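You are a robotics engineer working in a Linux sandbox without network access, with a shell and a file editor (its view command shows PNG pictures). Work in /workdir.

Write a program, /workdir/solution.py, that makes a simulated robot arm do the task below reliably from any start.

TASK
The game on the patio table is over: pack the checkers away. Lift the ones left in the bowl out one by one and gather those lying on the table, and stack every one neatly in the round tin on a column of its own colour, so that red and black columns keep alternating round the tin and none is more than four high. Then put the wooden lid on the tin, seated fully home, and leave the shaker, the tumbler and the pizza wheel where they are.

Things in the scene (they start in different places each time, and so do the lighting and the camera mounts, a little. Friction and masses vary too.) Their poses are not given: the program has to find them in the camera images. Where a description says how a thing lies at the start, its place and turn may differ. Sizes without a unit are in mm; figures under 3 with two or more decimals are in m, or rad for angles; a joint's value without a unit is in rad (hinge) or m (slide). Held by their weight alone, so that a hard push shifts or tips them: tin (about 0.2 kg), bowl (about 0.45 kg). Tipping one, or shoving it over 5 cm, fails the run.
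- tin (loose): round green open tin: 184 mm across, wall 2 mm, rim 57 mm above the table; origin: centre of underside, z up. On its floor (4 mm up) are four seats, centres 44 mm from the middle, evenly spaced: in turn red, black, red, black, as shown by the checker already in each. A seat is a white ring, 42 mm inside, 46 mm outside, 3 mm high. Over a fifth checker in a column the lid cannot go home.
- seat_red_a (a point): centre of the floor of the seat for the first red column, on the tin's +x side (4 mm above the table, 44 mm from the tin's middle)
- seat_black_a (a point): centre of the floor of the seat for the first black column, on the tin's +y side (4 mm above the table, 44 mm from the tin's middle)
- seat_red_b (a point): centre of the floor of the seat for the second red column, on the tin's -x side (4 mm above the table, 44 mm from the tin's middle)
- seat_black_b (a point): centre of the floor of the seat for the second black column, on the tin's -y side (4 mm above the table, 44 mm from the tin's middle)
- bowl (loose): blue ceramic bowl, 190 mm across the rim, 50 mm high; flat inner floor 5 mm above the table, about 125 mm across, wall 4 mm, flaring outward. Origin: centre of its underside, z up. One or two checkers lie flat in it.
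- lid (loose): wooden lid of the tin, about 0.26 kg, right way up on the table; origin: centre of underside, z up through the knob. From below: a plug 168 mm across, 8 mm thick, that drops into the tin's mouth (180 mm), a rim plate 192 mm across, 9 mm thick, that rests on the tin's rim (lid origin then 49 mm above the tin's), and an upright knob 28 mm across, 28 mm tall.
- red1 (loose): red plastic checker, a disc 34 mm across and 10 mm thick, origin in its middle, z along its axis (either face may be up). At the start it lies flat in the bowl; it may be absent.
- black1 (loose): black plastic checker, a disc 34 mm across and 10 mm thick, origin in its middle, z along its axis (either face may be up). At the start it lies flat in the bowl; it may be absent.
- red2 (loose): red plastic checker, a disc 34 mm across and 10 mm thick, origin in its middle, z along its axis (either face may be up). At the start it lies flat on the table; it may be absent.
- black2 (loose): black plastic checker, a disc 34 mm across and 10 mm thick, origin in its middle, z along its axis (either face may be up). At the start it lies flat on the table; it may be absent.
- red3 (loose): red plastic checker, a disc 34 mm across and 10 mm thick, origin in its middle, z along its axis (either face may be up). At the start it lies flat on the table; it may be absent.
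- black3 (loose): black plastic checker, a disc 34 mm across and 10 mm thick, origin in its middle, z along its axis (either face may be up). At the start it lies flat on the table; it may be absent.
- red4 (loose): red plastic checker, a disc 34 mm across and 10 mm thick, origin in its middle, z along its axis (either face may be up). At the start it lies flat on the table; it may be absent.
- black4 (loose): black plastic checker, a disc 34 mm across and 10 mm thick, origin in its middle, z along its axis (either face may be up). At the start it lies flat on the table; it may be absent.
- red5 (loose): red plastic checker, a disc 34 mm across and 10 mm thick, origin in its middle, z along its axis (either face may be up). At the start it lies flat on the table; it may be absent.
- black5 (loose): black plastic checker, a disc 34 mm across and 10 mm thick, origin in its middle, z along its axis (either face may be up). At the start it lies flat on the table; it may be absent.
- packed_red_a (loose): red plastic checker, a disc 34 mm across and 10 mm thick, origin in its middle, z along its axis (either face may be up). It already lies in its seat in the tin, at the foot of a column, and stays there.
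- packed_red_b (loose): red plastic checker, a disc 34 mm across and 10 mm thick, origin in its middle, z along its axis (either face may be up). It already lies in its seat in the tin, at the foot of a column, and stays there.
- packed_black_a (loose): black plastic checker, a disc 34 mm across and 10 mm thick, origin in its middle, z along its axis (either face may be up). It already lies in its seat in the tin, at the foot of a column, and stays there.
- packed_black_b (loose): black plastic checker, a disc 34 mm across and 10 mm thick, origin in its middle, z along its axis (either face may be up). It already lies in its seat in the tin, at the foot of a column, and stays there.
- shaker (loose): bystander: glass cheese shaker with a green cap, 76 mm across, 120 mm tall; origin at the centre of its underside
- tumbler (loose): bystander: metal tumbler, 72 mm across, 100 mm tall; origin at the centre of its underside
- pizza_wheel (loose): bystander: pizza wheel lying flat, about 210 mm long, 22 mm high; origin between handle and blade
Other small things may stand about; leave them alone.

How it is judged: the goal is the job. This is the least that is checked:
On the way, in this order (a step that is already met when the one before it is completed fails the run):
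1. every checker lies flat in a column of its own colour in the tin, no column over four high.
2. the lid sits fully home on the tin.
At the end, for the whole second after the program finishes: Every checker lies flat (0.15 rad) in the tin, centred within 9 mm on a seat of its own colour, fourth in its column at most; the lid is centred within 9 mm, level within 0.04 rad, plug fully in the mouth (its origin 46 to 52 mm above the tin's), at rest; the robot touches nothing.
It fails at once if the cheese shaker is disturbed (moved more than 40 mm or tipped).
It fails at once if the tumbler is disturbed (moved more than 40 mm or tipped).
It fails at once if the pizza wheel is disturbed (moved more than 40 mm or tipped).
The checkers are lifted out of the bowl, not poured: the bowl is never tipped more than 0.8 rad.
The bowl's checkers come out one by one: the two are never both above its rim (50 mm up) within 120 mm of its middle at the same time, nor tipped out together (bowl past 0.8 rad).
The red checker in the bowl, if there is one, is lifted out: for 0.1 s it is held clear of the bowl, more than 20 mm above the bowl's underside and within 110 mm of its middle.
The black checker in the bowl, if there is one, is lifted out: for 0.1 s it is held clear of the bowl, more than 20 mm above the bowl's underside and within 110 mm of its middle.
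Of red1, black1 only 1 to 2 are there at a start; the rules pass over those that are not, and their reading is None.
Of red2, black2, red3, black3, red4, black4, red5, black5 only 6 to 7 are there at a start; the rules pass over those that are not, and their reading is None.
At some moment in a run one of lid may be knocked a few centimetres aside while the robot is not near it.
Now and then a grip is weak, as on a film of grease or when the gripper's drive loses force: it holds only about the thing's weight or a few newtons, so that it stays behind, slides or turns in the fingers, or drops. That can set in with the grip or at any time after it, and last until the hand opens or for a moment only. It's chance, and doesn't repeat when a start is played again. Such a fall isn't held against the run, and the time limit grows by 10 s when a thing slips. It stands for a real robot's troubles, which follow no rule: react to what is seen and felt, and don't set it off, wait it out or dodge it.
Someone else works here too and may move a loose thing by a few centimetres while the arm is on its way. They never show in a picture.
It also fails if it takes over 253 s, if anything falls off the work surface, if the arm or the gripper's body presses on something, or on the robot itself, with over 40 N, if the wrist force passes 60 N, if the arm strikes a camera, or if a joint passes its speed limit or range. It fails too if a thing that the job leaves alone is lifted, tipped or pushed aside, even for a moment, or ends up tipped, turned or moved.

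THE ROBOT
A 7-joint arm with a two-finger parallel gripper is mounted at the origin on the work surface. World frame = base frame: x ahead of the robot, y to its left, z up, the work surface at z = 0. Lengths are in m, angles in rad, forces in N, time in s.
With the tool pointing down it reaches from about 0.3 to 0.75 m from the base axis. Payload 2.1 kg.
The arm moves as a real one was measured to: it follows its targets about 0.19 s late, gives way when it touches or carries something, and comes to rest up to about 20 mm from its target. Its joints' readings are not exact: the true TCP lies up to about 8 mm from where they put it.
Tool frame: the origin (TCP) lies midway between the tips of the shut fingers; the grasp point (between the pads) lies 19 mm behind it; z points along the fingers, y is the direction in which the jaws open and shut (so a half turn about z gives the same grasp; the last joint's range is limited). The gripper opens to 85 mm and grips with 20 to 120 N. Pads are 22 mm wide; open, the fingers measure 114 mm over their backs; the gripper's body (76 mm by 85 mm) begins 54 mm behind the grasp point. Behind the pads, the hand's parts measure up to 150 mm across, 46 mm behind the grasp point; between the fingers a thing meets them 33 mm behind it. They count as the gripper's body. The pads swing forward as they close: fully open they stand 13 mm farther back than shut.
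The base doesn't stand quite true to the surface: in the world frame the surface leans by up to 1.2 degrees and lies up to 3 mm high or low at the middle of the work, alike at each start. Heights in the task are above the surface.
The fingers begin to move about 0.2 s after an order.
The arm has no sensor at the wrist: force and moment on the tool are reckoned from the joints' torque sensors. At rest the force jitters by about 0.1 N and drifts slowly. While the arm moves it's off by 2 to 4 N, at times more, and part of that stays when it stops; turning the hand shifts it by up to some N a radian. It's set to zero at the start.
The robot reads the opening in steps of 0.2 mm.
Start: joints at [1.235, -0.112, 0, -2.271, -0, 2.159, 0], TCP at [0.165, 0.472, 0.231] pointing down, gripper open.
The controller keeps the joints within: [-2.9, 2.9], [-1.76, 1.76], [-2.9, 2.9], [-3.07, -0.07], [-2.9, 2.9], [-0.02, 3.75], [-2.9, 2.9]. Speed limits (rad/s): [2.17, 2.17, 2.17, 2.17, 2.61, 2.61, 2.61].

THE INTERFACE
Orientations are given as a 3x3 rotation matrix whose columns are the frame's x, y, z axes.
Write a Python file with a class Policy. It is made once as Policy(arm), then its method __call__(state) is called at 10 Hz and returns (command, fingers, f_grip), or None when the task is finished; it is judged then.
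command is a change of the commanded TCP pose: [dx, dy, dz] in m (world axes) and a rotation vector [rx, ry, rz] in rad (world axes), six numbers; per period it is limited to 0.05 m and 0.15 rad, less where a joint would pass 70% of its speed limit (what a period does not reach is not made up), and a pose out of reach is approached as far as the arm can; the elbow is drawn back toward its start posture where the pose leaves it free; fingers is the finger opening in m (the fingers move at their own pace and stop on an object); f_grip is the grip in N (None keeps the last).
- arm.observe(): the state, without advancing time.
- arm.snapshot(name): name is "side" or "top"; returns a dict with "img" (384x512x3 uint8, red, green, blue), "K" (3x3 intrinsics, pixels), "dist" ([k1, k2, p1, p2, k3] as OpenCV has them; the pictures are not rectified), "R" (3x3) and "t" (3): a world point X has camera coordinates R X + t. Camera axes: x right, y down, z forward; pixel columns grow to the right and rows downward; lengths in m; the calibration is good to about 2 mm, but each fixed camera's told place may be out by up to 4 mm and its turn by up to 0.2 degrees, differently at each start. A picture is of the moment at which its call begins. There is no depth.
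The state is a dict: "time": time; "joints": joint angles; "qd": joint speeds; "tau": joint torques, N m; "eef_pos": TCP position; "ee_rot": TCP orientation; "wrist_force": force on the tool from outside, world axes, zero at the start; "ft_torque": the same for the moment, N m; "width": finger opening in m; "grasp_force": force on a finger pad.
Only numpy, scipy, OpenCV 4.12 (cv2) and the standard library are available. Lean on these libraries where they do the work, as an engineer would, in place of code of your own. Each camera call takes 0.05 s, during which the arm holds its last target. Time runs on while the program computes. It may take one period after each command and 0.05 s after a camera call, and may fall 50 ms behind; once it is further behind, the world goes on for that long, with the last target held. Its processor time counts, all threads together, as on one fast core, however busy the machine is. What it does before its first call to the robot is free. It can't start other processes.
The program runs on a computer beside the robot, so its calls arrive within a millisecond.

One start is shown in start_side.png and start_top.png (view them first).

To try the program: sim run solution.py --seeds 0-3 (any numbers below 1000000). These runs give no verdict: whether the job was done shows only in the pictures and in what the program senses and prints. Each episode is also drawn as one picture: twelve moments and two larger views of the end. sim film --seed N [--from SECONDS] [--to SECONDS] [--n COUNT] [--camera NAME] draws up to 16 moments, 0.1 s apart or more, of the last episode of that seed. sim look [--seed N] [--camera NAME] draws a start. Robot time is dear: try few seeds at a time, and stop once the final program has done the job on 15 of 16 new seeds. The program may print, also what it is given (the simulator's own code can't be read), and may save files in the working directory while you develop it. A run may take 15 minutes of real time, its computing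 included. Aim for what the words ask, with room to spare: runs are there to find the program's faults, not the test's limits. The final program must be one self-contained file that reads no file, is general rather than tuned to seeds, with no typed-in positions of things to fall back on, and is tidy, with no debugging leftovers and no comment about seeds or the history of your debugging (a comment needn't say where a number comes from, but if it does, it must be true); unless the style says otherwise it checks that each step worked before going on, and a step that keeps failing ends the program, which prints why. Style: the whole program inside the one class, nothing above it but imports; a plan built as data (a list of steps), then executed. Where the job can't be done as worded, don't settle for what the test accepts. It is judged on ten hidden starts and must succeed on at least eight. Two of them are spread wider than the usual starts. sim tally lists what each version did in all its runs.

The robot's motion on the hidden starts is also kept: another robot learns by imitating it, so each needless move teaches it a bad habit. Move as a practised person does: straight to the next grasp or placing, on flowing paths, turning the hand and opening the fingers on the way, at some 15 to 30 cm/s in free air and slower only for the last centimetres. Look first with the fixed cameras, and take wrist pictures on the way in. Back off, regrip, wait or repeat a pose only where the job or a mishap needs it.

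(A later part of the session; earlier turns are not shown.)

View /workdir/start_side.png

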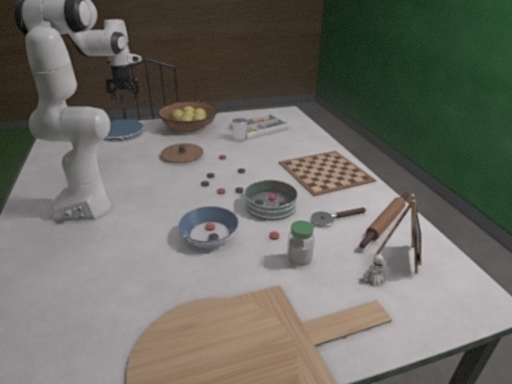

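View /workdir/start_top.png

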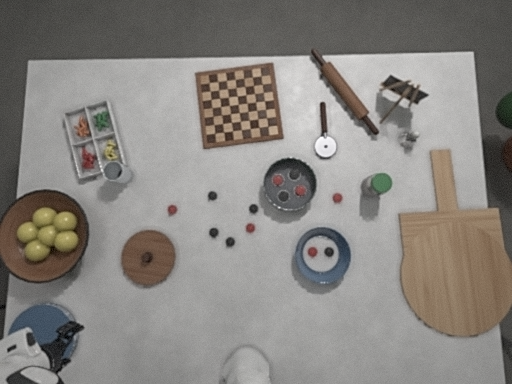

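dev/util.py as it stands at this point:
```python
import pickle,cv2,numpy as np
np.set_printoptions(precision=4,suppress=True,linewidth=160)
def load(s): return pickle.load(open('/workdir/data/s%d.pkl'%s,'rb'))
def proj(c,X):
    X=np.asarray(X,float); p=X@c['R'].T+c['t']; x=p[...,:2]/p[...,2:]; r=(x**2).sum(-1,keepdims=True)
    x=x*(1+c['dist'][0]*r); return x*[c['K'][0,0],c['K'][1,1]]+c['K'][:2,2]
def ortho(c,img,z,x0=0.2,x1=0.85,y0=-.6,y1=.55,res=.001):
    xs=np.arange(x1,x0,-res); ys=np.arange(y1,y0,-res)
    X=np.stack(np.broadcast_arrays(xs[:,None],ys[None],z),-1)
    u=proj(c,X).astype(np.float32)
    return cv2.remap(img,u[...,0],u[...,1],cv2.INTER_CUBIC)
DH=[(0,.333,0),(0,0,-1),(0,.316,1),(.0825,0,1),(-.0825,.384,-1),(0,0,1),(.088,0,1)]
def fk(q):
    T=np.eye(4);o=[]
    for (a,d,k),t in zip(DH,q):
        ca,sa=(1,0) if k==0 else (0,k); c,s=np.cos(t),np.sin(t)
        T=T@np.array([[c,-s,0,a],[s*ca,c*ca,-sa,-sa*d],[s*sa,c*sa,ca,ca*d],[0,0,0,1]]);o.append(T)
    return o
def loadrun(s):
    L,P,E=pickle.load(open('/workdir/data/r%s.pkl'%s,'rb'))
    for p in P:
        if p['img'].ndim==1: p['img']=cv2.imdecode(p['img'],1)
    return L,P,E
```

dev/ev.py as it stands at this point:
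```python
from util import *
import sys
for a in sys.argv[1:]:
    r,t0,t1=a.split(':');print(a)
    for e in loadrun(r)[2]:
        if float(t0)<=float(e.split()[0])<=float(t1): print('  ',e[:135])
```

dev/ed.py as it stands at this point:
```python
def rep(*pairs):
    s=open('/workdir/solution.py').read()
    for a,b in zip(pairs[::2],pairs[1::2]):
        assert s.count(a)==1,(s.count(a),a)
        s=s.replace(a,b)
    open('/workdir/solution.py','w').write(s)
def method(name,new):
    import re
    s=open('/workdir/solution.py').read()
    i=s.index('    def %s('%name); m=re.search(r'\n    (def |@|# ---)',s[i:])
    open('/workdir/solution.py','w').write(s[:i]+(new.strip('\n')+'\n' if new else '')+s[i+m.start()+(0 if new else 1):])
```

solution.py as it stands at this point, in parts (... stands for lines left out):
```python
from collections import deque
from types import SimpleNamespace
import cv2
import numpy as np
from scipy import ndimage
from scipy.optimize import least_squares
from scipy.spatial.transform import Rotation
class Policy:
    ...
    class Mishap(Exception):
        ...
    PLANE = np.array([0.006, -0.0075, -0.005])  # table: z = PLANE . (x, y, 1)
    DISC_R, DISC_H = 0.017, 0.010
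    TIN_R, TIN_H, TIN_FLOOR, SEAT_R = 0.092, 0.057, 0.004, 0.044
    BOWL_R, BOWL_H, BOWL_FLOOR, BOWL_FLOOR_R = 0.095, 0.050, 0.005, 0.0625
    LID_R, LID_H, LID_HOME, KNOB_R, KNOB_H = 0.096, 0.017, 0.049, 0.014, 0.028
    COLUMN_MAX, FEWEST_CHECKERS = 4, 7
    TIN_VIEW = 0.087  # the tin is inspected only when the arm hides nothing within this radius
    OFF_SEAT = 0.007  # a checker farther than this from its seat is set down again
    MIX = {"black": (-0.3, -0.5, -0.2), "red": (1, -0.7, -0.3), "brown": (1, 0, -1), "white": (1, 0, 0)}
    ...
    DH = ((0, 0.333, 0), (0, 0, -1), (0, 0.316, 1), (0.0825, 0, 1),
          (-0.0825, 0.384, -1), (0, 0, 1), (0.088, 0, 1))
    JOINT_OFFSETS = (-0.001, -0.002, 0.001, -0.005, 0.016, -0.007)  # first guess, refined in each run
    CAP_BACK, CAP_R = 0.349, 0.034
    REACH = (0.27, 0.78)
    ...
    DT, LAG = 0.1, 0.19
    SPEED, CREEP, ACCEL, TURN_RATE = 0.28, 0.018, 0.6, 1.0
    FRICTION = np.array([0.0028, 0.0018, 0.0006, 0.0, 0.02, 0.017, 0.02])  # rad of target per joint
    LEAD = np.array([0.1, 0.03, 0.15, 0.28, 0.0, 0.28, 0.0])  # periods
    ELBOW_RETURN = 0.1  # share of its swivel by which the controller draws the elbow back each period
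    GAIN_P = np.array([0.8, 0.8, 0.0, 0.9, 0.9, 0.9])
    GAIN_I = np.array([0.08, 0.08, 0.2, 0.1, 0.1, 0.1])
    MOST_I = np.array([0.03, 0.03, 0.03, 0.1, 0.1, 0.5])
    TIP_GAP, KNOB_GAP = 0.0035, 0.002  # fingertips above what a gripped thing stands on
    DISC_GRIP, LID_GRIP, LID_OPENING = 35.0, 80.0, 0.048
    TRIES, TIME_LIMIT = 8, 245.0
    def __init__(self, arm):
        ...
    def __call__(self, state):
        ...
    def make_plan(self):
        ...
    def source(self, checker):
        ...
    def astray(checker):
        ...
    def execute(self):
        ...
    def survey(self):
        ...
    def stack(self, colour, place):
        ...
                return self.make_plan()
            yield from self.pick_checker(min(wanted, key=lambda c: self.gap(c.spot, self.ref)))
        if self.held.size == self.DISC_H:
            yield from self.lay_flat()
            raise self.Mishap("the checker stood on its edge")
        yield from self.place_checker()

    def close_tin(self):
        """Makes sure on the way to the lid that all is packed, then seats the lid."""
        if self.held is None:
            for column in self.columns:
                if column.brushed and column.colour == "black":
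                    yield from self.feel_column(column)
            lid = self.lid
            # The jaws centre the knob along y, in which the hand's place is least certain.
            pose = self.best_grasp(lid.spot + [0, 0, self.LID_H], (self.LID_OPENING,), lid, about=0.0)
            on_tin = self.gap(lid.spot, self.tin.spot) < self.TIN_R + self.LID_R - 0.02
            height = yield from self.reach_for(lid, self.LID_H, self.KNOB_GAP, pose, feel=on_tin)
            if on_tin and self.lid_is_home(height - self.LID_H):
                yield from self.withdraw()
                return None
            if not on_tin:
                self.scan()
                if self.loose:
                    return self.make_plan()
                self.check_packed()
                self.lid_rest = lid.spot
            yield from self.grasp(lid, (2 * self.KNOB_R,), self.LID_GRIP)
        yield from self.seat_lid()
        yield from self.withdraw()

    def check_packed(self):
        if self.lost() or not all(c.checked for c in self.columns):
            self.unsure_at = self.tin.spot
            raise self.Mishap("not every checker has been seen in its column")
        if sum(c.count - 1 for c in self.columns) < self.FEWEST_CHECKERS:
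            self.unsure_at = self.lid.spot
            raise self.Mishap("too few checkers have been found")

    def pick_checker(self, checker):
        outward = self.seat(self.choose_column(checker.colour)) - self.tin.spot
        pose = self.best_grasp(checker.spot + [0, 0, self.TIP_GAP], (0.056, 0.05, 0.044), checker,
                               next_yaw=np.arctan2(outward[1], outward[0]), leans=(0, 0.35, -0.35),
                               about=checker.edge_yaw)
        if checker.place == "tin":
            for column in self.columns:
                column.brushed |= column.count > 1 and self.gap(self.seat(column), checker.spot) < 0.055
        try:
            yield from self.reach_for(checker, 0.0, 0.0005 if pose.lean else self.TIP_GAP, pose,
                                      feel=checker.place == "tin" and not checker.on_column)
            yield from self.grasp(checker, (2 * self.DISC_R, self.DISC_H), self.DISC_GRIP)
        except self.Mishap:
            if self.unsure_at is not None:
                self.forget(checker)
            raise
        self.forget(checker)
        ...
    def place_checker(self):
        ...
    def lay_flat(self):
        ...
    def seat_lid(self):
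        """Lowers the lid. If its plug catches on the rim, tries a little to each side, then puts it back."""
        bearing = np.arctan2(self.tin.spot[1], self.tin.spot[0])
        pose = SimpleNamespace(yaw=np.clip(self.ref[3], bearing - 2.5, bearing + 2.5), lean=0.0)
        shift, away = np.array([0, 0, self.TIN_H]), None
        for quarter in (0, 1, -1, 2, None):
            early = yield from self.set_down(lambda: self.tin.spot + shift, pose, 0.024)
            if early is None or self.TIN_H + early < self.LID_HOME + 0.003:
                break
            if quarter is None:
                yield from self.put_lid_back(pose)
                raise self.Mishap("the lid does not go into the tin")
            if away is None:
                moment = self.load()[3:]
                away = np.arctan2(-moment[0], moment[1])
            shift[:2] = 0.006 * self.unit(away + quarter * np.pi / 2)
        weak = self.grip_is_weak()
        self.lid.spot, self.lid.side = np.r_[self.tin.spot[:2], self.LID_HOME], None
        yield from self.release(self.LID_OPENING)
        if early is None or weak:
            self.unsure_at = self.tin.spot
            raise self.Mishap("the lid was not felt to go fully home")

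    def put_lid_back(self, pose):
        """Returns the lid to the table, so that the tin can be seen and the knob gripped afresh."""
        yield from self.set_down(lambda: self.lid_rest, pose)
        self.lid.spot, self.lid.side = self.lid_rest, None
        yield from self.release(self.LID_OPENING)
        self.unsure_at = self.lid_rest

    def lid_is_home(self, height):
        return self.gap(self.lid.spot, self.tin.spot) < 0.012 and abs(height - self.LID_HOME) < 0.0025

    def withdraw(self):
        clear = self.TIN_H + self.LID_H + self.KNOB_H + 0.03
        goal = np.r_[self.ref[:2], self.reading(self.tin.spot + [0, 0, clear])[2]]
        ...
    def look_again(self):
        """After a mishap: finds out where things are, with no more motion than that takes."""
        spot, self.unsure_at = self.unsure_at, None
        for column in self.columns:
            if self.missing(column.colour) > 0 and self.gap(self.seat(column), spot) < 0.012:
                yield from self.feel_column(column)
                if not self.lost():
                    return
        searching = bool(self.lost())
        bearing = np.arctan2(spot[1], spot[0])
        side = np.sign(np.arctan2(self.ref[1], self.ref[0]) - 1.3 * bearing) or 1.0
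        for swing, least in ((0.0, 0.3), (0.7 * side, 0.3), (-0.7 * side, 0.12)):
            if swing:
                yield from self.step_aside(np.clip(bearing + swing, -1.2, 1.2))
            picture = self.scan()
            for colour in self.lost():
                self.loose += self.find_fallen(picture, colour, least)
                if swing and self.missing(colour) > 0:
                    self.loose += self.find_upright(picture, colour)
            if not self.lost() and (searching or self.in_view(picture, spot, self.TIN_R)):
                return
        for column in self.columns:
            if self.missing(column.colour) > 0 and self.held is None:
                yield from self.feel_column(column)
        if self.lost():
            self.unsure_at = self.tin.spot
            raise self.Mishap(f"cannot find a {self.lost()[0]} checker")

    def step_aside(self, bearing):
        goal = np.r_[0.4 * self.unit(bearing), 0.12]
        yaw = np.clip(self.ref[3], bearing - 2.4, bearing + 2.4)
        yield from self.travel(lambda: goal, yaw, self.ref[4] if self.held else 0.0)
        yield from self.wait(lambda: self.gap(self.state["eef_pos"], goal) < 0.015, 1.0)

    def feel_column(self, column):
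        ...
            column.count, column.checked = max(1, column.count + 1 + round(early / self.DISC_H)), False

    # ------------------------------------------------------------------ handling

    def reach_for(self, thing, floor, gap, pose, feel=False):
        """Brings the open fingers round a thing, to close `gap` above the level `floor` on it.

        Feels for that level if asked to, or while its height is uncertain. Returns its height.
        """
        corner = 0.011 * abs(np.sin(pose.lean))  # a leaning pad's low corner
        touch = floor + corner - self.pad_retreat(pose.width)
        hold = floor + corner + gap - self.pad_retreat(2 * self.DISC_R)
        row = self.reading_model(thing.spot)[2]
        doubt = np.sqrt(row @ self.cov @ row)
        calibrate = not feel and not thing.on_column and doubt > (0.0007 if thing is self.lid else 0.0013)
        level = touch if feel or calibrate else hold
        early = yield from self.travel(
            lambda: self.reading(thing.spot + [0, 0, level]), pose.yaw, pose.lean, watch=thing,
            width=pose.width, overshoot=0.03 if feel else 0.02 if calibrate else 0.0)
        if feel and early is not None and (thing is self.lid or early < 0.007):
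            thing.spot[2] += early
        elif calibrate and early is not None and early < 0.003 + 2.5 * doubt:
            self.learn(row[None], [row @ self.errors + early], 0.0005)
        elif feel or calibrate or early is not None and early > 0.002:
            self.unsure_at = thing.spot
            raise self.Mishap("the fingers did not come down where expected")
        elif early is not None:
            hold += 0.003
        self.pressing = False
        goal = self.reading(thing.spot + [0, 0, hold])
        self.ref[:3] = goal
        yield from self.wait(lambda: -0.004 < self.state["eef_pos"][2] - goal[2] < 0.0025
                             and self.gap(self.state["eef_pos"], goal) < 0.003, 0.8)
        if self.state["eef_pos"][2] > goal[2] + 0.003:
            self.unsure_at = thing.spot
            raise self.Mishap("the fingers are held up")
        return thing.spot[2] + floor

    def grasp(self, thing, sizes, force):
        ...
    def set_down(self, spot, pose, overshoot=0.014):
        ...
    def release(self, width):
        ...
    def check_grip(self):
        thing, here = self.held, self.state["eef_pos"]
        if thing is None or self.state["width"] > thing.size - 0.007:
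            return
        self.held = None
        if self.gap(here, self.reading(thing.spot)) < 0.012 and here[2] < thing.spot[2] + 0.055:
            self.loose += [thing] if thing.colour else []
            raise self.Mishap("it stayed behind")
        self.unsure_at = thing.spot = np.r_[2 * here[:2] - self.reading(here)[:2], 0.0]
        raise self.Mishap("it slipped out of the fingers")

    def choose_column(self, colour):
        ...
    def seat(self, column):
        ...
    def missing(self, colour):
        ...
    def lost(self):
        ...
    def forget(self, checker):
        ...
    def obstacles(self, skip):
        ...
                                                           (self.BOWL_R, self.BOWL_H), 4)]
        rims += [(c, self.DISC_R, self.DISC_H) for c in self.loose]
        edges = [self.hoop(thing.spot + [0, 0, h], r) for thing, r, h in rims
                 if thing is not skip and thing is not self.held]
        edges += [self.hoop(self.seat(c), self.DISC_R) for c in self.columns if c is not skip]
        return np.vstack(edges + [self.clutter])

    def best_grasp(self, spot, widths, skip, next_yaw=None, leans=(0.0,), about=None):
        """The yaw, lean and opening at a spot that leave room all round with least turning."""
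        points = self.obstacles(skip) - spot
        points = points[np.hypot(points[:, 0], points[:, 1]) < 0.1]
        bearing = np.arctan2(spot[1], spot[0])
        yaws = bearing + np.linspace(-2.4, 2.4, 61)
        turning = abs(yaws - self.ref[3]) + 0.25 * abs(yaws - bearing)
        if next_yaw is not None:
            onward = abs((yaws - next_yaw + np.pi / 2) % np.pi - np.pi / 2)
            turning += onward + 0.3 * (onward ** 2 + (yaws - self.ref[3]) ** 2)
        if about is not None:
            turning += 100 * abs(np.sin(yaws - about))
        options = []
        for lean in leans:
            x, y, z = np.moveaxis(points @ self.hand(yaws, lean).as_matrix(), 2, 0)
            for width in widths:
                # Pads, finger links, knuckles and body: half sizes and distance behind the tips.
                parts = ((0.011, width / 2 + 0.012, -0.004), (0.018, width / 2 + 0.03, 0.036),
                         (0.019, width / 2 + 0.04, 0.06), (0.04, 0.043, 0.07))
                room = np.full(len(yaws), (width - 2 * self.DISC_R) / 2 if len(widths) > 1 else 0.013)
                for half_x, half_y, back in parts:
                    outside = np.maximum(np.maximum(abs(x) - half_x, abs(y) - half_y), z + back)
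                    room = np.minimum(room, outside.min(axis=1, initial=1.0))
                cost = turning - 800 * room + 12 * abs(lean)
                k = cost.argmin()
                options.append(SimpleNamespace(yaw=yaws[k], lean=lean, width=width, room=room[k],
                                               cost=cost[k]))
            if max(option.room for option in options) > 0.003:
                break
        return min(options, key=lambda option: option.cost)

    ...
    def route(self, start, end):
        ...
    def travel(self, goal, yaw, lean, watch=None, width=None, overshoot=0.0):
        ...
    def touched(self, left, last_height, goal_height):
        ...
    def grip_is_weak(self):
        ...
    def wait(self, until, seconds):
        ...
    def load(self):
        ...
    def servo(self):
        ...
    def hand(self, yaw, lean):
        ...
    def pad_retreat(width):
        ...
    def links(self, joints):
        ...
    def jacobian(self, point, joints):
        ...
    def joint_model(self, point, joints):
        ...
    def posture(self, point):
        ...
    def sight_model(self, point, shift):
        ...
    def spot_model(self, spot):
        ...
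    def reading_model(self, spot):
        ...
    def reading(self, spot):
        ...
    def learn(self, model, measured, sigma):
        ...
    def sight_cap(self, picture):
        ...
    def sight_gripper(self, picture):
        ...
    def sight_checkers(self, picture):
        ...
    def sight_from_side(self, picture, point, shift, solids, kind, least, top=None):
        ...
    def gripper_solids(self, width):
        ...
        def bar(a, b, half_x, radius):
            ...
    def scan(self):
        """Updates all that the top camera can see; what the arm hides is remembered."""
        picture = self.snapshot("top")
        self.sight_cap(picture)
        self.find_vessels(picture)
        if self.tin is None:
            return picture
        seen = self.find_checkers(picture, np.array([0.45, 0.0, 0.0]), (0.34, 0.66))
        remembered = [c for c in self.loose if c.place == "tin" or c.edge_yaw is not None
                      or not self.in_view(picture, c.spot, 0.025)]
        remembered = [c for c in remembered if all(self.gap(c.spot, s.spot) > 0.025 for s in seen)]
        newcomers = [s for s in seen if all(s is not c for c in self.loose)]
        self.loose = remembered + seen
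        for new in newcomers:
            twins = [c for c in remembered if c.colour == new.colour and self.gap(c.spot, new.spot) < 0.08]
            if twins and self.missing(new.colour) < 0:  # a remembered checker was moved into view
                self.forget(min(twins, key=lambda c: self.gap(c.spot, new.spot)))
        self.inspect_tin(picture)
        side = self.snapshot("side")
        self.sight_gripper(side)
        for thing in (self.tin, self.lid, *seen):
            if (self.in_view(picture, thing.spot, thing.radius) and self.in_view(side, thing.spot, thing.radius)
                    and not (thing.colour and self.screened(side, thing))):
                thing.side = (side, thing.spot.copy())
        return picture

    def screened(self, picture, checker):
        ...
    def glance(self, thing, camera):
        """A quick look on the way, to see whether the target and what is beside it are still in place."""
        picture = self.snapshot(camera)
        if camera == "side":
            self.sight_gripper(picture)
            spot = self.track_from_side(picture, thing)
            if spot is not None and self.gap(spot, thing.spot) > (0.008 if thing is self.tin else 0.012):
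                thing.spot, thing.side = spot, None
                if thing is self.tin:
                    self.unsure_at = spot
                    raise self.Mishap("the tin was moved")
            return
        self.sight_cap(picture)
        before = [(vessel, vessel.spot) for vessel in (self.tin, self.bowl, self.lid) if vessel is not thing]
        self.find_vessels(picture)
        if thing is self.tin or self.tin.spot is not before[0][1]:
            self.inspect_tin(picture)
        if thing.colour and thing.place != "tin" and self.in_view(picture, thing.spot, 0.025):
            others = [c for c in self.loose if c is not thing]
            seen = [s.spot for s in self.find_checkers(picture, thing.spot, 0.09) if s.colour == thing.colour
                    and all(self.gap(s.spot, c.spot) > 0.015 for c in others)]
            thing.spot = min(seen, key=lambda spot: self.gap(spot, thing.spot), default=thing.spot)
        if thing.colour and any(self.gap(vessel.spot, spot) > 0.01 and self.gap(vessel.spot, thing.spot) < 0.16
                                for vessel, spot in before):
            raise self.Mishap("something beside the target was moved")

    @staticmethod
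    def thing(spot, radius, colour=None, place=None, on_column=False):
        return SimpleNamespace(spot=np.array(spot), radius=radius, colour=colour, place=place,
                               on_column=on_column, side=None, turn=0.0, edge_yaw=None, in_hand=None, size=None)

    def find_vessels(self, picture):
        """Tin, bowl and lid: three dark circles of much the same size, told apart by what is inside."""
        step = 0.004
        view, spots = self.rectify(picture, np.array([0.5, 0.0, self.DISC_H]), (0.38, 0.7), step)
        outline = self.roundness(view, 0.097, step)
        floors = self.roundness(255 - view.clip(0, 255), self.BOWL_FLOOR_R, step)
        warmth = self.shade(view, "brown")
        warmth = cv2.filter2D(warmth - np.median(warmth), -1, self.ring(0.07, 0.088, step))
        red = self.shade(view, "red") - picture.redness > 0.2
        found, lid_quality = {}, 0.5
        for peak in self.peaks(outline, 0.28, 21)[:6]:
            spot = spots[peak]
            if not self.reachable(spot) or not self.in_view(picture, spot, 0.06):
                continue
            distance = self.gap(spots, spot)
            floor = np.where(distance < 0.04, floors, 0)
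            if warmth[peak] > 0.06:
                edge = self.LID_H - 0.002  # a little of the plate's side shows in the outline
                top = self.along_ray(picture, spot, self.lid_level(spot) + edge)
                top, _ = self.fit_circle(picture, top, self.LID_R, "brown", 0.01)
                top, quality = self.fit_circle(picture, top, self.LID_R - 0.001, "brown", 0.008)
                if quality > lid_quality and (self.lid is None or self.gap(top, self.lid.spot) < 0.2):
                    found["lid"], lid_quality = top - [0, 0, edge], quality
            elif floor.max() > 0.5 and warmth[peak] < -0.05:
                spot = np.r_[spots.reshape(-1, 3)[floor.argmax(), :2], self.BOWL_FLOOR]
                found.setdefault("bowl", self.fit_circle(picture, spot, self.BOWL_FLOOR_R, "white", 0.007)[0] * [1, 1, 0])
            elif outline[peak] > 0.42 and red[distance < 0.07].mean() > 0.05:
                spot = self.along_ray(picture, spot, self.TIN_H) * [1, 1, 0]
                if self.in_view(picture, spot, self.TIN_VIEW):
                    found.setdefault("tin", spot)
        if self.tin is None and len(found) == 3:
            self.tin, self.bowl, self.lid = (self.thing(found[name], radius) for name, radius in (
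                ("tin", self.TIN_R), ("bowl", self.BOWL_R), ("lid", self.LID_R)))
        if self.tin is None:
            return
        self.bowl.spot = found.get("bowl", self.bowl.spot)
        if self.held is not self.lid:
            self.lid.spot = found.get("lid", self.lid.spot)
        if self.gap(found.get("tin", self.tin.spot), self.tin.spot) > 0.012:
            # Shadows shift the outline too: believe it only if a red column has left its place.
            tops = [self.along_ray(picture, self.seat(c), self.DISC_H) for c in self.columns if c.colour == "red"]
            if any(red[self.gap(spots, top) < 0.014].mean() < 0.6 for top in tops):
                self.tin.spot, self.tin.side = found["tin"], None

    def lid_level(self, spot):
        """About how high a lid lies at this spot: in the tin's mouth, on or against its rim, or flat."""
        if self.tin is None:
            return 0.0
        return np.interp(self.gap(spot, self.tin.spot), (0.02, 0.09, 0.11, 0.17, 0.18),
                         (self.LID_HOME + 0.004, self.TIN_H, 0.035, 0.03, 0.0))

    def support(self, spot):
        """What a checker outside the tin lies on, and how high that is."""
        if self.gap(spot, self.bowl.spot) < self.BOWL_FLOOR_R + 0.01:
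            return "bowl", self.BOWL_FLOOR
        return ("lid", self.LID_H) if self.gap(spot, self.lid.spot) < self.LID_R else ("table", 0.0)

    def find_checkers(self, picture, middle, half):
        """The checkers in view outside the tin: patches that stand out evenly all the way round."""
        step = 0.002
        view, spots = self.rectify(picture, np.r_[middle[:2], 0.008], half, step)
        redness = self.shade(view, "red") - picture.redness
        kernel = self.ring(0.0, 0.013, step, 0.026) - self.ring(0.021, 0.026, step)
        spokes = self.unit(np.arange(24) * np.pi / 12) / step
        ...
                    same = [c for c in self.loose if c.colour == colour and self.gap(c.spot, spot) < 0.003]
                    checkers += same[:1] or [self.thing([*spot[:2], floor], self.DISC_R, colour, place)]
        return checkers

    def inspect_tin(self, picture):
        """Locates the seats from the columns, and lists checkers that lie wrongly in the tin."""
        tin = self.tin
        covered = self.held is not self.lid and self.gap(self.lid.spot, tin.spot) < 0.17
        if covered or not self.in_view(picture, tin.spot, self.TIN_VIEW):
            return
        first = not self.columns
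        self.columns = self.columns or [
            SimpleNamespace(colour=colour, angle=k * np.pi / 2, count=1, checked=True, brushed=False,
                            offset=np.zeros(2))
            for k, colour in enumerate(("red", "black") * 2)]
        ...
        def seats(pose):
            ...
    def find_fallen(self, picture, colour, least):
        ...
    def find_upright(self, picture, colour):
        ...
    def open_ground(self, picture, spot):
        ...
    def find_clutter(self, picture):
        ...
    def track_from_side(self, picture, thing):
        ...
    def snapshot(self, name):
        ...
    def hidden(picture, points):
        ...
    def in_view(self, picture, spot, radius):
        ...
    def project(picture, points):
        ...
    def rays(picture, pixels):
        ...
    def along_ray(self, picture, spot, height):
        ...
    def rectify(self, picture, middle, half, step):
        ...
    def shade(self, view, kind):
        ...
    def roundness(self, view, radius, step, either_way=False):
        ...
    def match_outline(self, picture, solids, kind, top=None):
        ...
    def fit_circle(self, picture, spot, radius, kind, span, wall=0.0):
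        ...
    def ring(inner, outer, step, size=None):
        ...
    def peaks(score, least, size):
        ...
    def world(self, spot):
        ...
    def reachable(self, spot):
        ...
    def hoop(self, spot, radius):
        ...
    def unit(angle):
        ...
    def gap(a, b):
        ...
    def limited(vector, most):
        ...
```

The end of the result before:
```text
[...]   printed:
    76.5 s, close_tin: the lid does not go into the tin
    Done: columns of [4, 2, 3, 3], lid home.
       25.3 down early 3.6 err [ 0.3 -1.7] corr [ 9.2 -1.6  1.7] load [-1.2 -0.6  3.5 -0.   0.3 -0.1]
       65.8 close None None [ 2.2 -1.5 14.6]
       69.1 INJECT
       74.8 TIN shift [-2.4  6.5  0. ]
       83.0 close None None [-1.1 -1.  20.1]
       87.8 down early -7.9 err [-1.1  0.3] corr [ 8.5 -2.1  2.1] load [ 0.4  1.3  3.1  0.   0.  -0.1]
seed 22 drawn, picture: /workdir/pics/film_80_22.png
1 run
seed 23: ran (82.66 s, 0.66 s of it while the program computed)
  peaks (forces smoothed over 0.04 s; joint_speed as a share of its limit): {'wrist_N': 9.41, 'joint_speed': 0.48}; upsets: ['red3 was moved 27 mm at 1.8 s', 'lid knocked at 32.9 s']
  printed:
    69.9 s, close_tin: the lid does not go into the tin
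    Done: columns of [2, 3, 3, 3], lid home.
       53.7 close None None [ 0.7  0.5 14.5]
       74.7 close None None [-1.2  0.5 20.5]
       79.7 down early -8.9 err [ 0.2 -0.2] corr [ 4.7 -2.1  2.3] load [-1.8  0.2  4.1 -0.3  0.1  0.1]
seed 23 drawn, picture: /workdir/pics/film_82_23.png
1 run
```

```bash
cd /workdir/dev && cat > mv.py <<'E'
import sys; sys.path.insert(0,'/workdir')
from util import *
from solution import Policy
from types import SimpleNamespace as N
p=Policy(None);o=[]
for a in sys.argv[1:]:
  r,*ts=a.split(':');L,P,E=loadrun(r)
  for t in ts:
    for n in('top','side'):
        d=min([d for d in P[2:] if d['name']==n],key=lambda d:abs(d['state']['time']-float(t)));pic=N(**d);c=np.r_[P[1]['tin'][:2],.04];u=p.project(pic,p.world(c))[0];Z=3
        im=cv2.resize(cv2.getRectSubPix(pic.img,(161,121),tuple(u)),None,fx=Z,fy=Z,interpolation=cv2.INTER_CUBIC);im=(np.clip(im/200,0,1)**.8*255).astype('uint8')
        cv2.putText(im,'%s %.1f'%(r,d['state']['time']),(3,16),0,.6,(0,0,255),2);o.append(im)
while len(o)%4:o.append(o[0]*0)
cv2.imwrite('v.png',np.vstack([np.hstack(o[i:i+4]) for i in range(0,len(o),4)])[...,::-1])
E
python3 mv.py 20:68:71.5:74.9:91.2 21:77.5:81.3:99.5 22:74.8; python3 ev.py 21:74:108 | grep -v scan | cut -c1-110
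```

View /workdir/dev/v.png

```text
21:74:108
   74.9 INJECT
   77.7 pose [636.   72.8  70. ] yaw 0.03 lean 0.0 w 48 room 13.0
   81.2 close None None [-1.2  1.  14.3]
   84.9 pose [636.   72.8  72.5] yaw 0.03 lean 0.0 w 48 room 13.0
   88.7 close None None [ 0.6  0.3 14.3]
   92.3 pose [636.   72.8  70.1] yaw 0.03 lean 0.0 w 48 room 13.0
   96.0 close None None [ 0.2  0.6 14.3]
   99.7 pose [636.   72.8  70.3] yaw 0.03 lean 0.0 w 48 room 13.0
   103.0 close None None [-2.   0.3 14.3]
   103.4 held [-0.3 -0.  16.6] 25.3 78.3
   105.3 down early -1.9 err [-1.7  0.3] corr [-0.1 -6.8  1.9] load [-0.4  0.2  3.   0.2  0.2  0. ]
   107.4 down early -3.2 err [2.3 0.8] corr [-0.1 -6.8  1.9] load [-0.6 -0.7  2.4  0.1  0.   0.2]
```

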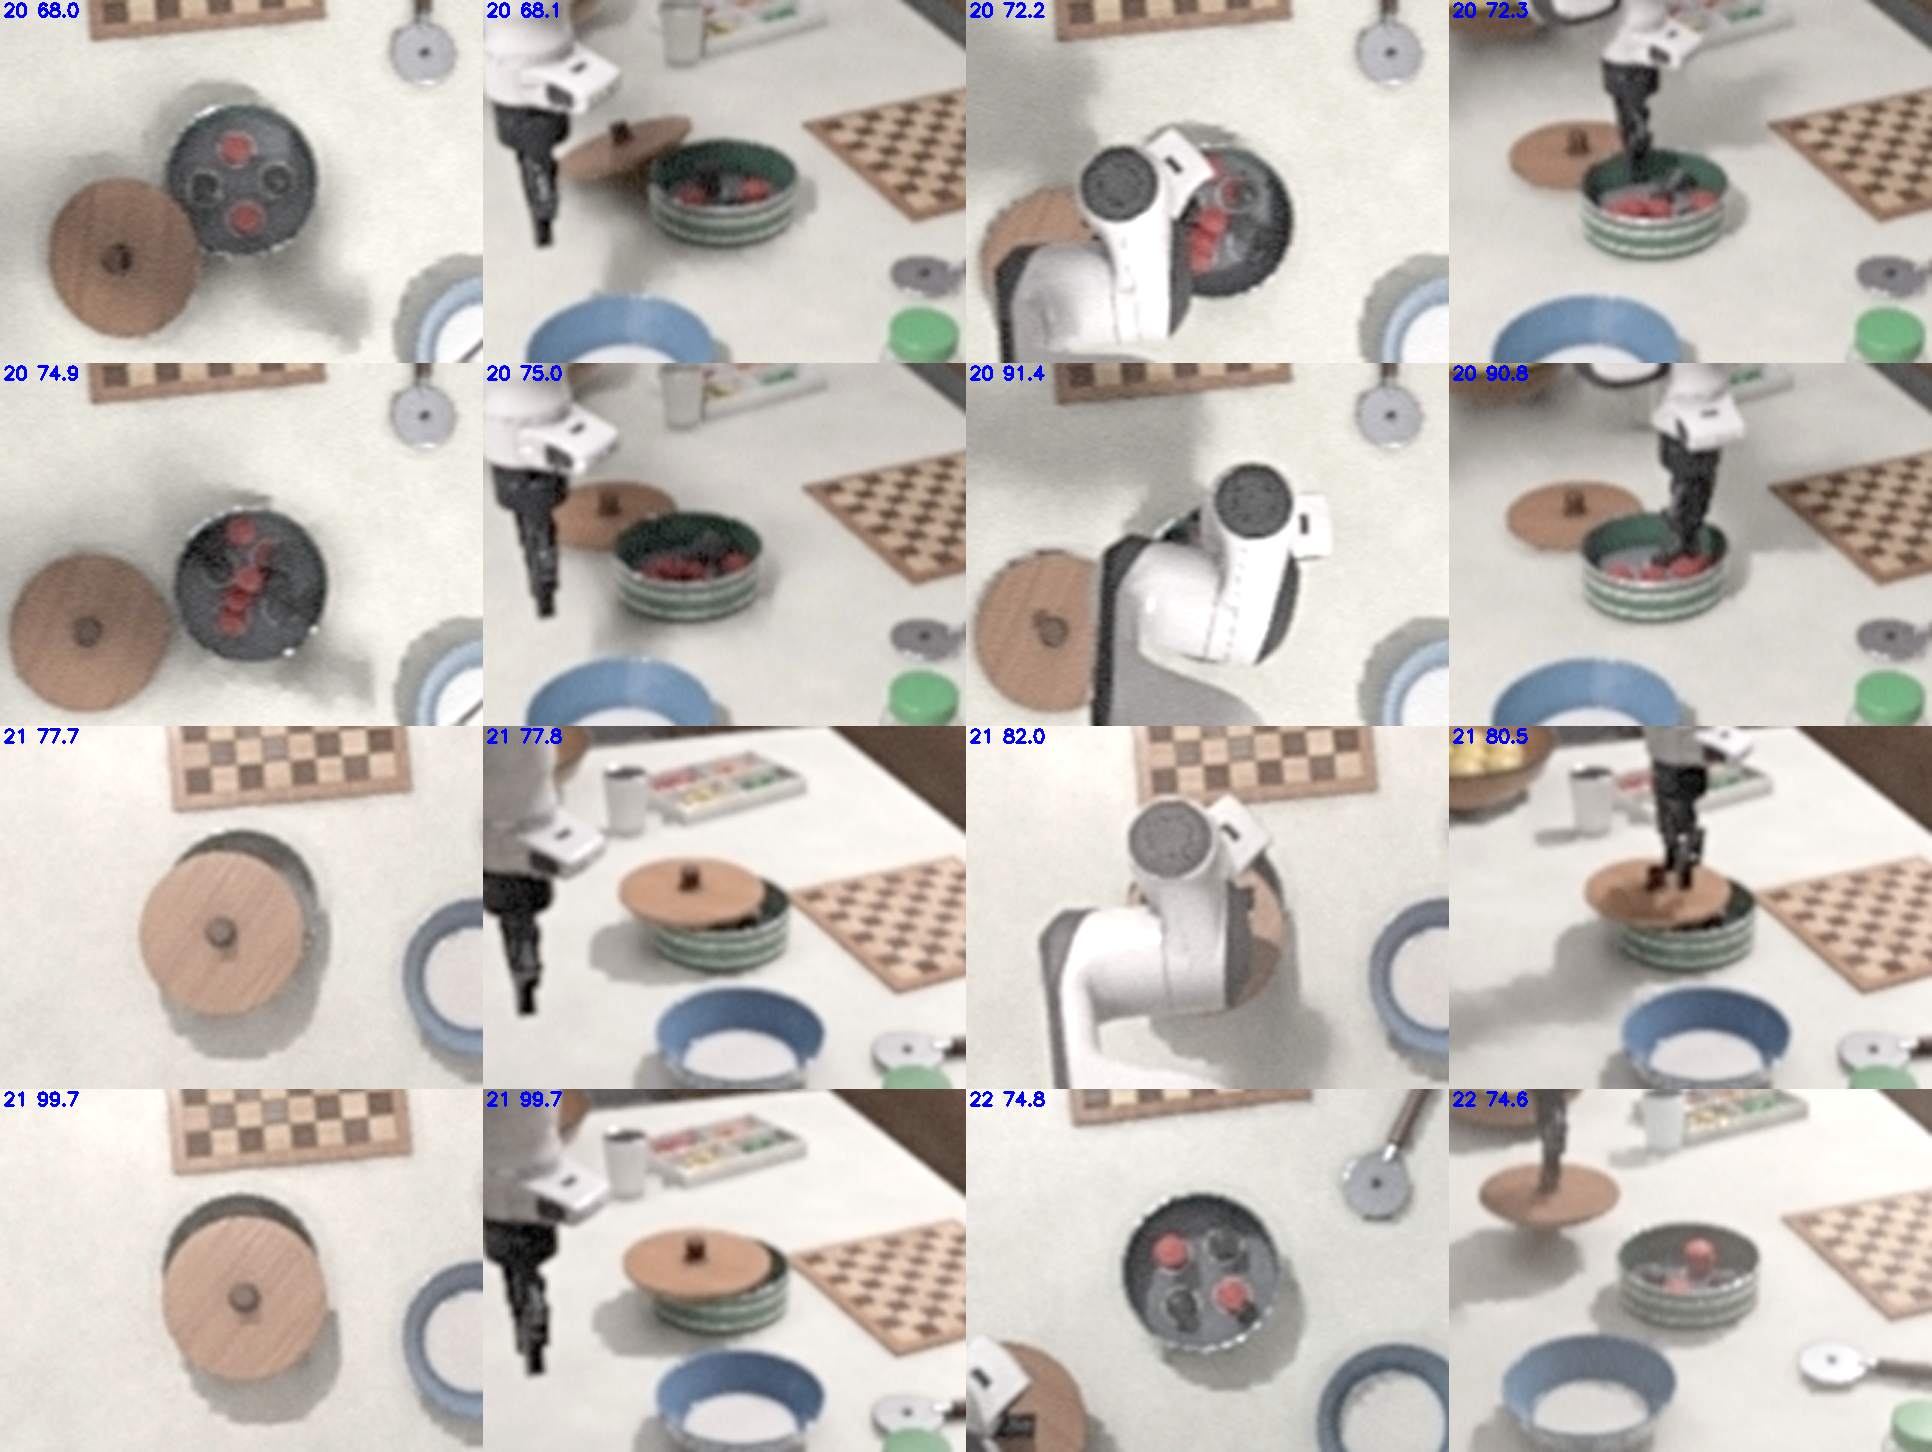

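```bash
cd /workdir/dev && python3 - <<'E'
from ed import *
method('find_vessels','''
    def find_vessels(self, picture):
        """Tin and bowl are dark circles of much the same size, told apart by what is inside."""
        step = 0.004
        view, spots = self.rectify(picture, np.array([0.5, 0.0, self.DISC_H]), (0.38, 0.7), step)
        outline = self.roundness(view, 0.097, step)
        floors = self.roundness(255 - view.clip(0, 255), self.BOWL_FLOOR_R, step)
        warmth = self.shade(view, "brown")
        warmth -= np.median(warmth)
        red = self.shade(view, "red") - picture.redness > 0.2
        tin = bowl = None
        for peak in self.peaks(outline, 0.28, 21)[:6]:
            spot = spots[peak]
            if not self.reachable(spot) or not self.in_view(picture, spot, 0.06):
                continue
            distance = self.gap(spots, spot)
            floor = np.where(distance < 0.04, floors, 0)
            wall = warmth[(distance > 0.07) & (distance < 0.088)].mean()
            if floor.max() > 0.5 and wall < -0.05:
                if bowl is None:
                    spot = np.r_[spots.reshape(-1, 3)[floor.argmax(), :2], self.BOWL_FLOOR]
                    bowl = self.fit_circle(picture, spot, self.BOWL_FLOOR_R, "white", 0.007)[0] * [1, 1, 0]
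            elif tin is None and wall < 0.06 and outline[peak] > 0.42 and red[distance < 0.07].mean() > 0.05:
                spot = self.along_ray(picture, spot, self.TIN_H) * [1, 1, 0]
                tin = spot if self.in_view(picture, spot, self.TIN_VIEW) else None
        lid = None if self.held and self.held is self.lid else self.find_lid(picture, warmth, spots, step)
        if self.tin is None:
            if all(spot is not None for spot in (tin, bowl, lid)):
                self.tin, self.bowl = self.thing(tin, self.TIN_R), self.thing(bowl, self.BOWL_R)
                self.lid = self.thing(lid, self.LID_R)
            return
        if bowl is not None:
            self.bowl.spot = bowl
        if lid is not None:
            self.lid.spot, self.lid.sighted = lid, True
        if tin is not None and self.gap(tin, self.tin.spot) > 0.012 and not self.tin_is_covered():
            # Shadows shift the outline too: believe it only if a red column has left its place.
            tops = [self.along_ray(picture, self.seat(c), self.DISC_H) for c in self.columns if c.colour == "red"]
            if any(red[self.gap(spots, top) < 0.014].mean() < 0.6 for top in tops):
                self.tin.spot, self.tin.side = tin, None

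    def find_lid(self, picture, warmth, spots, step):
        """The spot of the roundest wooden disc of the lid's size; None if none is in view."""
        wooden = np.float32(warmth > 0.1)
        filled = cv2.filter2D(wooden, -1, self.ring(0.03, 0.092, step, 0.116) - self.ring(0.1, 0.116, step))
        lid, best = None, 1.1
        for peak in self.peaks(filled, 0.5, 21)[:3]:
            spot = spots[peak]
            if (not self.reachable(spot) or not self.in_view(picture, spot, 0.06)
                    or self.lid and self.gap(spot, self.lid.spot) > 0.25):
                continue
            edge = self.LID_H - 0.002  # a little of the plate's side shows in the outline
            top = self.along_ray(picture, spot, self.lid_support(spot)[1] + edge)
            top, _ = self.fit_circle(picture, top, self.LID_R, "brown", 0.01)
            top, quality = self.fit_circle(picture, top, self.LID_R - 0.001, "brown", 0.008)
            if quality + filled[peak] > best:
                lid, best = top - [0, 0, edge], quality + filled[peak]
        return lid
''')
method('lid_level','''
    def lid_support(self, spot):
        """The vessel that a lid at this spot lies in, on or against, if any, and about how high."""
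        vessel = self.tin and min((self.tin, self.bowl), key=lambda v: self.gap(v.spot, spot))
        if vessel is None or self.gap(spot, vessel.spot) > vessel.radius + self.LID_R - 0.008:
            return None, 0.0
        return vessel, np.interp(self.gap(spot, vessel.spot), (0.02, 0.09, 0.11, 0.17),
                                 (self.LID_HOME + 0.004, self.TIN_H, 0.035, 0.03))

    def tin_is_covered(self):
        return self.held is not self.lid and self.lid_support(self.lid.spot)[0] is self.tin
''')
method('close_tin','''
    def close_tin(self):
        """Makes sure on the way to the lid that all is packed, then seats the lid."""
        if self.held is None:
            if not self.lid.sighted:
                self.unsure_at = self.lid.spot
                raise self.Mishap("cannot see the lid")
            if self.lid_support(self.lid.spot)[0] is not None:
                return [("free_lid",)]
            for column in self.columns:
                if column.brushed and column.colour == "black":
                    yield from self.feel_column(column)
            yield from self.reach_for_knob(0.0, feel=False)  # the jaws centre it along y, the least certain way
            self.scan()
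            if self.loose:
                return self.make_plan()
            self.check_packed()
            self.lid_rest = self.lid.spot
            yield from self.grasp(self.lid, (2 * self.KNOB_R,), self.LID_GRIP)
        yield from self.seat_lid()
        yield from self.withdraw()

    def free_lid(self):
        """Feels whether a lid that slipped lies fully home; if not, returns it to the table."""
        if self.held is None:
            vessel, _ = self.lid_support(self.lid.spot)
            if vessel is None or not self.lid.sighted:
                yield
                return self.make_plan()
            slope = vessel.spot - self.lid.spot
            height = yield from self.reach_for_knob(np.arctan2(slope[1], slope[0]), feel=True)
            if self.gap(self.lid.spot, self.tin.spot) < 0.012 and abs(height - self.LID_HOME) < 0.0025:
                yield from self.withdraw()
                return None
            yield from self.grasp(self.lid, (2 * self.KNOB_R,), self.LID_GRIP)
        yield from self.put_lid_back()
        return self.make_plan()

    def reach_for_knob(self, about, feel):
        """Brings the fingers round the knob, the hand's yaw along `about`. Returns the lid's height."""
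        pose = self.best_grasp(self.lid.spot + [0, 0, self.LID_H], (self.LID_OPENING,), self.lid, about=about)
        yield from self.reach_for(self.lid, self.LID_H, self.KNOB_GAP, pose, feel)
        return self.lid.spot[2]
''')
method('lid_is_home','')
rep('''    def put_lid_back(self, pose):''','''    def put_lid_back(self):''','''self.put_lid_back(pose)''','''self.put_lid_back()''',
'''        yield from self.set_down(lambda: self.lid_rest, pose)
''','''        yield from self.set_down(lambda: self.lid_rest, self.easy_pose(self.lid_rest))
''','''        bearing = np.arctan2(self.tin.spot[1], self.tin.spot[0])
        pose = SimpleNamespace(yaw=np.clip(self.ref[3], bearing - 2.5, bearing + 2.5), lean=0.0)
        shift, away =''','''        pose = self.easy_pose(self.tin.spot)
        shift, away =''','''        yaw = np.clip(self.ref[3], bearing - 2.4, bearing + 2.4)
        yield from self.travel(lambda: goal, yaw, self.ref[4]''','''        yield from self.travel(lambda: goal, self.easy_pose(goal).yaw, self.ref[4]''',
'''    def best_grasp(self''','''    def easy_pose(self, spot):
        """The upright hand at a spot, turned no more than the last joint's range demands."""
        bearing = np.arctan2(spot[1], spot[0])
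        return SimpleNamespace(yaw=np.clip(self.ref[3], bearing - 2.4, bearing + 2.4), lean=0.0)

    def best_grasp(self''','''        covered = self.held is not self.lid and self.gap(self.lid.spot, tin.spot) < 0.17
        if covered or not''','''        if self.tin_is_covered() or not''',
'''        return thing.spot[2] + floor
''','',''' or while its height is uncertain. Returns its height.''',''' or while its height is uncertain.''',
'''        raise self.Mishap("it slipped''','''        thing.sighted = False
        raise self.Mishap("it slipped''','''on_column=on_column, side=None, turn=0.0, edge_yaw=None, in_hand=None, size=None)''',
'''on_column=on_column, sighted=True, side=None, turn=0.0, edge_yaw=None,
                               in_hand=None, size=None)''',
'''            if not self.lost() and (searching or self.in_view(picture, spot, self.TIN_R)):''','''            if not self.lost() and self.lid.sighted and (searching or self.in_view(picture, spot, self.TIN_R)):''')
E
OPENBLAS_NUM_THREADS=1 python3 off.py | cut -d' ' -f1,2 | tr '\n' ';'
cat > lc.py <<'E'
import sys; sys.path.insert(0,'/workdir')
from util import *
import solution,solB
from types import SimpleNamespace as N
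np.set_printoptions(precision=0,floatmode='fixed')
src=open('../solution.py').read().replace("            if quality + filled[peak] > best:","            Q.append((top[:2]*1e3,round(quality,2),round(float(filled[peak]),2)))\n            if quality + filled[peak] > best:")
Q=[];exec(src)
for r in sys.argv[1:]:
    L,P,E=loadrun(r);t=min([float(e.split()[0]) for e in E if 'close None' in e]+[999])
    p=Policy(None);last=np.zeros(3);print(r,end=' ');lo=9;hi=0
    for d in P:
        if d['name']=='top' and 'white' in d:
            Q.clear();p.find_vessels(N(**d))
            if p.gap(last,p.lid.spot)>.004: last=p.lid.spot;print('%.1f'%(d['state']['time']-t),last*1e3,Q[0][1:],end=' ')
            for a,b,c in Q:
                if p.gap(a/1e3,p.lid.spot)<.1: lo=min(lo,b+c)
                else: hi=max(hi,b+c)
    print('lo %.2f hi %.2f'%(lo,hi))
E
export OPENBLAS_NUM_THREADS=1; (python3 lc.py 20 21 22 23 >a.log & python3 lc.py 100 101 102 103 >b.log & python3 lc.py 104 105 106 107 > c.log & python3 lc.py 108 109 110 111 >d.log; wait); echo; cat [a-d].log; cat off.py
```

```text
0 13;1 12;2 13;3 12;4 12;5 11;6 13;7 13;8 13;9 13;10 12;11 12;12 13;13 12;14 13;15 11;16 11;17 12;18 12;19 13;20 12;21 13;22 12;23 11;
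20 -63.1 [356. 362.   0.] (np.float64(0.77), 1.0) -33.2 [353. 365.   0.] (np.float64(0.56), 0.97) -25.6 [356. 362.   0.] (np.float64(0.65), 0.99) 11.8 [477. 147.   0.] (np.float64(0.75), 1.0) lo 1.46 hi 0.00
21 -72.0 [346. 367.   0.] (np.float64(0.73), 0.99) -39.2 [329. 341.   0.] (np.float64(0.79), 0.99) -33.4 [307. 310.   0.] (np.float64(0.67), 0.99) 47.7 [295. 305.   0.] (np.float64(0.68), 0.95) lo 1.51 hi 0.00
22 -65.8 [312. 315.   0.] (np.float64(0.67), 0.99) 12.7 [314. 311.   0.] (np.float64(0.62), 0.93) lo 1.51 hi 0.00
23 -53.7 [ 387. -285.    0.] (np.float64(0.58), 0.99) -20.3 [ 330. -287.    0.] (np.float64(0.54), 1.0) 18.3 [ 321. -274.    0.] (np.float64(0.5), 0.99) lo 1.49 hi 0.00
100 -75.8 [523. 409.   0.] (np.float64(0.73), 0.96) -58.1 [559. 414.   0.] (np.float64(0.62), 0.96) lo 1.49 hi 0.00
101 -71.7 [ 434. -383.    0.] (np.float64(0.73), 0.99) -41.4 [ 384. -362.    0.] (np.float64(0.69), 0.99) lo 1.55 hi 0.00
102 -65.2 [ 334. -341.    0.] (np.float64(0.65), 0.97) -15.1 [ 370. -327.    0.] (np.float64(0.62), 0.98) lo 1.47 hi 0.00
103 -70.1 [457. 319.   0.] (np.float64(0.69), 1.0) -38.2 [441. 360.   0.] (np.float64(0.85), 0.97) -37.7 [434. 381.   0.] (np.float64(0.81), 0.98) lo 1.64 hi 0.00
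104 -67.8 [458. 238.   0.] (np.float64(0.71), 0.98) -40.8 [423. 258.   0.] (np.float64(0.6), 0.99) -40.3 [398. 275.   0.] (np.float64(0.69), 0.99) lo 1.42 hi 0.00
105 -64.1 [ 394. -375.    0.] (np.float64(0.69), 0.98) -21.3 [ 350. -349.    0.] (np.float64(0.6), 0.97) lo 1.49 hi 0.00
106 -58.9 [479. 247.   0.] (np.float64(0.75), 1.0) -6.3 [471. 211.   0.] (np.float64(0.71), 0.99) lo 1.69 hi 0.00
107 -63.5 [ 343. -294.    0.] (np.float64(0.85), 0.98) -46.1 [ 364. -328.    0.] (np.float64(0.81), 0.96) lo 1.61 hi 0.00
108 -64.0 [ 520. -368.    0.] (np.float64(0.83), 1.0) -31.7 [ 552. -396.    0.] (np.float64(0.66), 0.95) lo 1.60 hi 0.00
109 -64.7 [376. 273.   0.] (np.float64(0.73), 1.0) lo 1.62 hi 0.00
110 -67.3 [388. 348.   0.] (np.float64(0.6), 0.98) -30.4 [392. 326.   0.] (np.float64(0.54), 1.0) -29.9 [398. 308.   0.] (np.float64(0.65), 0.98) lo 1.45 hi 0.00
111 -70.6 [346. 297.   0.] (np.float64(0.71), 0.97) -45.3 [394. 332.   0.] (np.float64(0.75), 0.95) lo 1.57 hi 0.00
import sys,time; sys.path.insert(0,'/workdir')
from util import *
from solution import Policy
class Arm:
    def __init__(s,d): s.d=d
    def observe(s): return s.d['st']
    def snapshot(s,n): return s.d[n][0]
o=[]
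for s in range(24):
    d=load(s); p=Policy(Arm(d)); t=time.process_time(); p(d['st']); t1=time.process_time(); p(d['st']); t2=time.process_time()
    print(s,sum(p.totals.values()),[c.colour[0]+c.place[0] for c in p.loose],round(t1-t,3),round(t2-t1,3))
    c=d['top'][0]; im=cv2.resize(c['img'],None,fx=1.5,fy=1.5)
    for u in proj(c,p.world(p.obstacles(None))): cv2.circle(im,tuple(((u+.5)*1.5).astype(int)),1,(255,255,0),-1)
    o.append(im[130:450,90:700])
cv2.imwrite('v.png',np.vstack([np.hstack(o[i:i+3]) for i in range(0,24,3)])[...,::-1])
```

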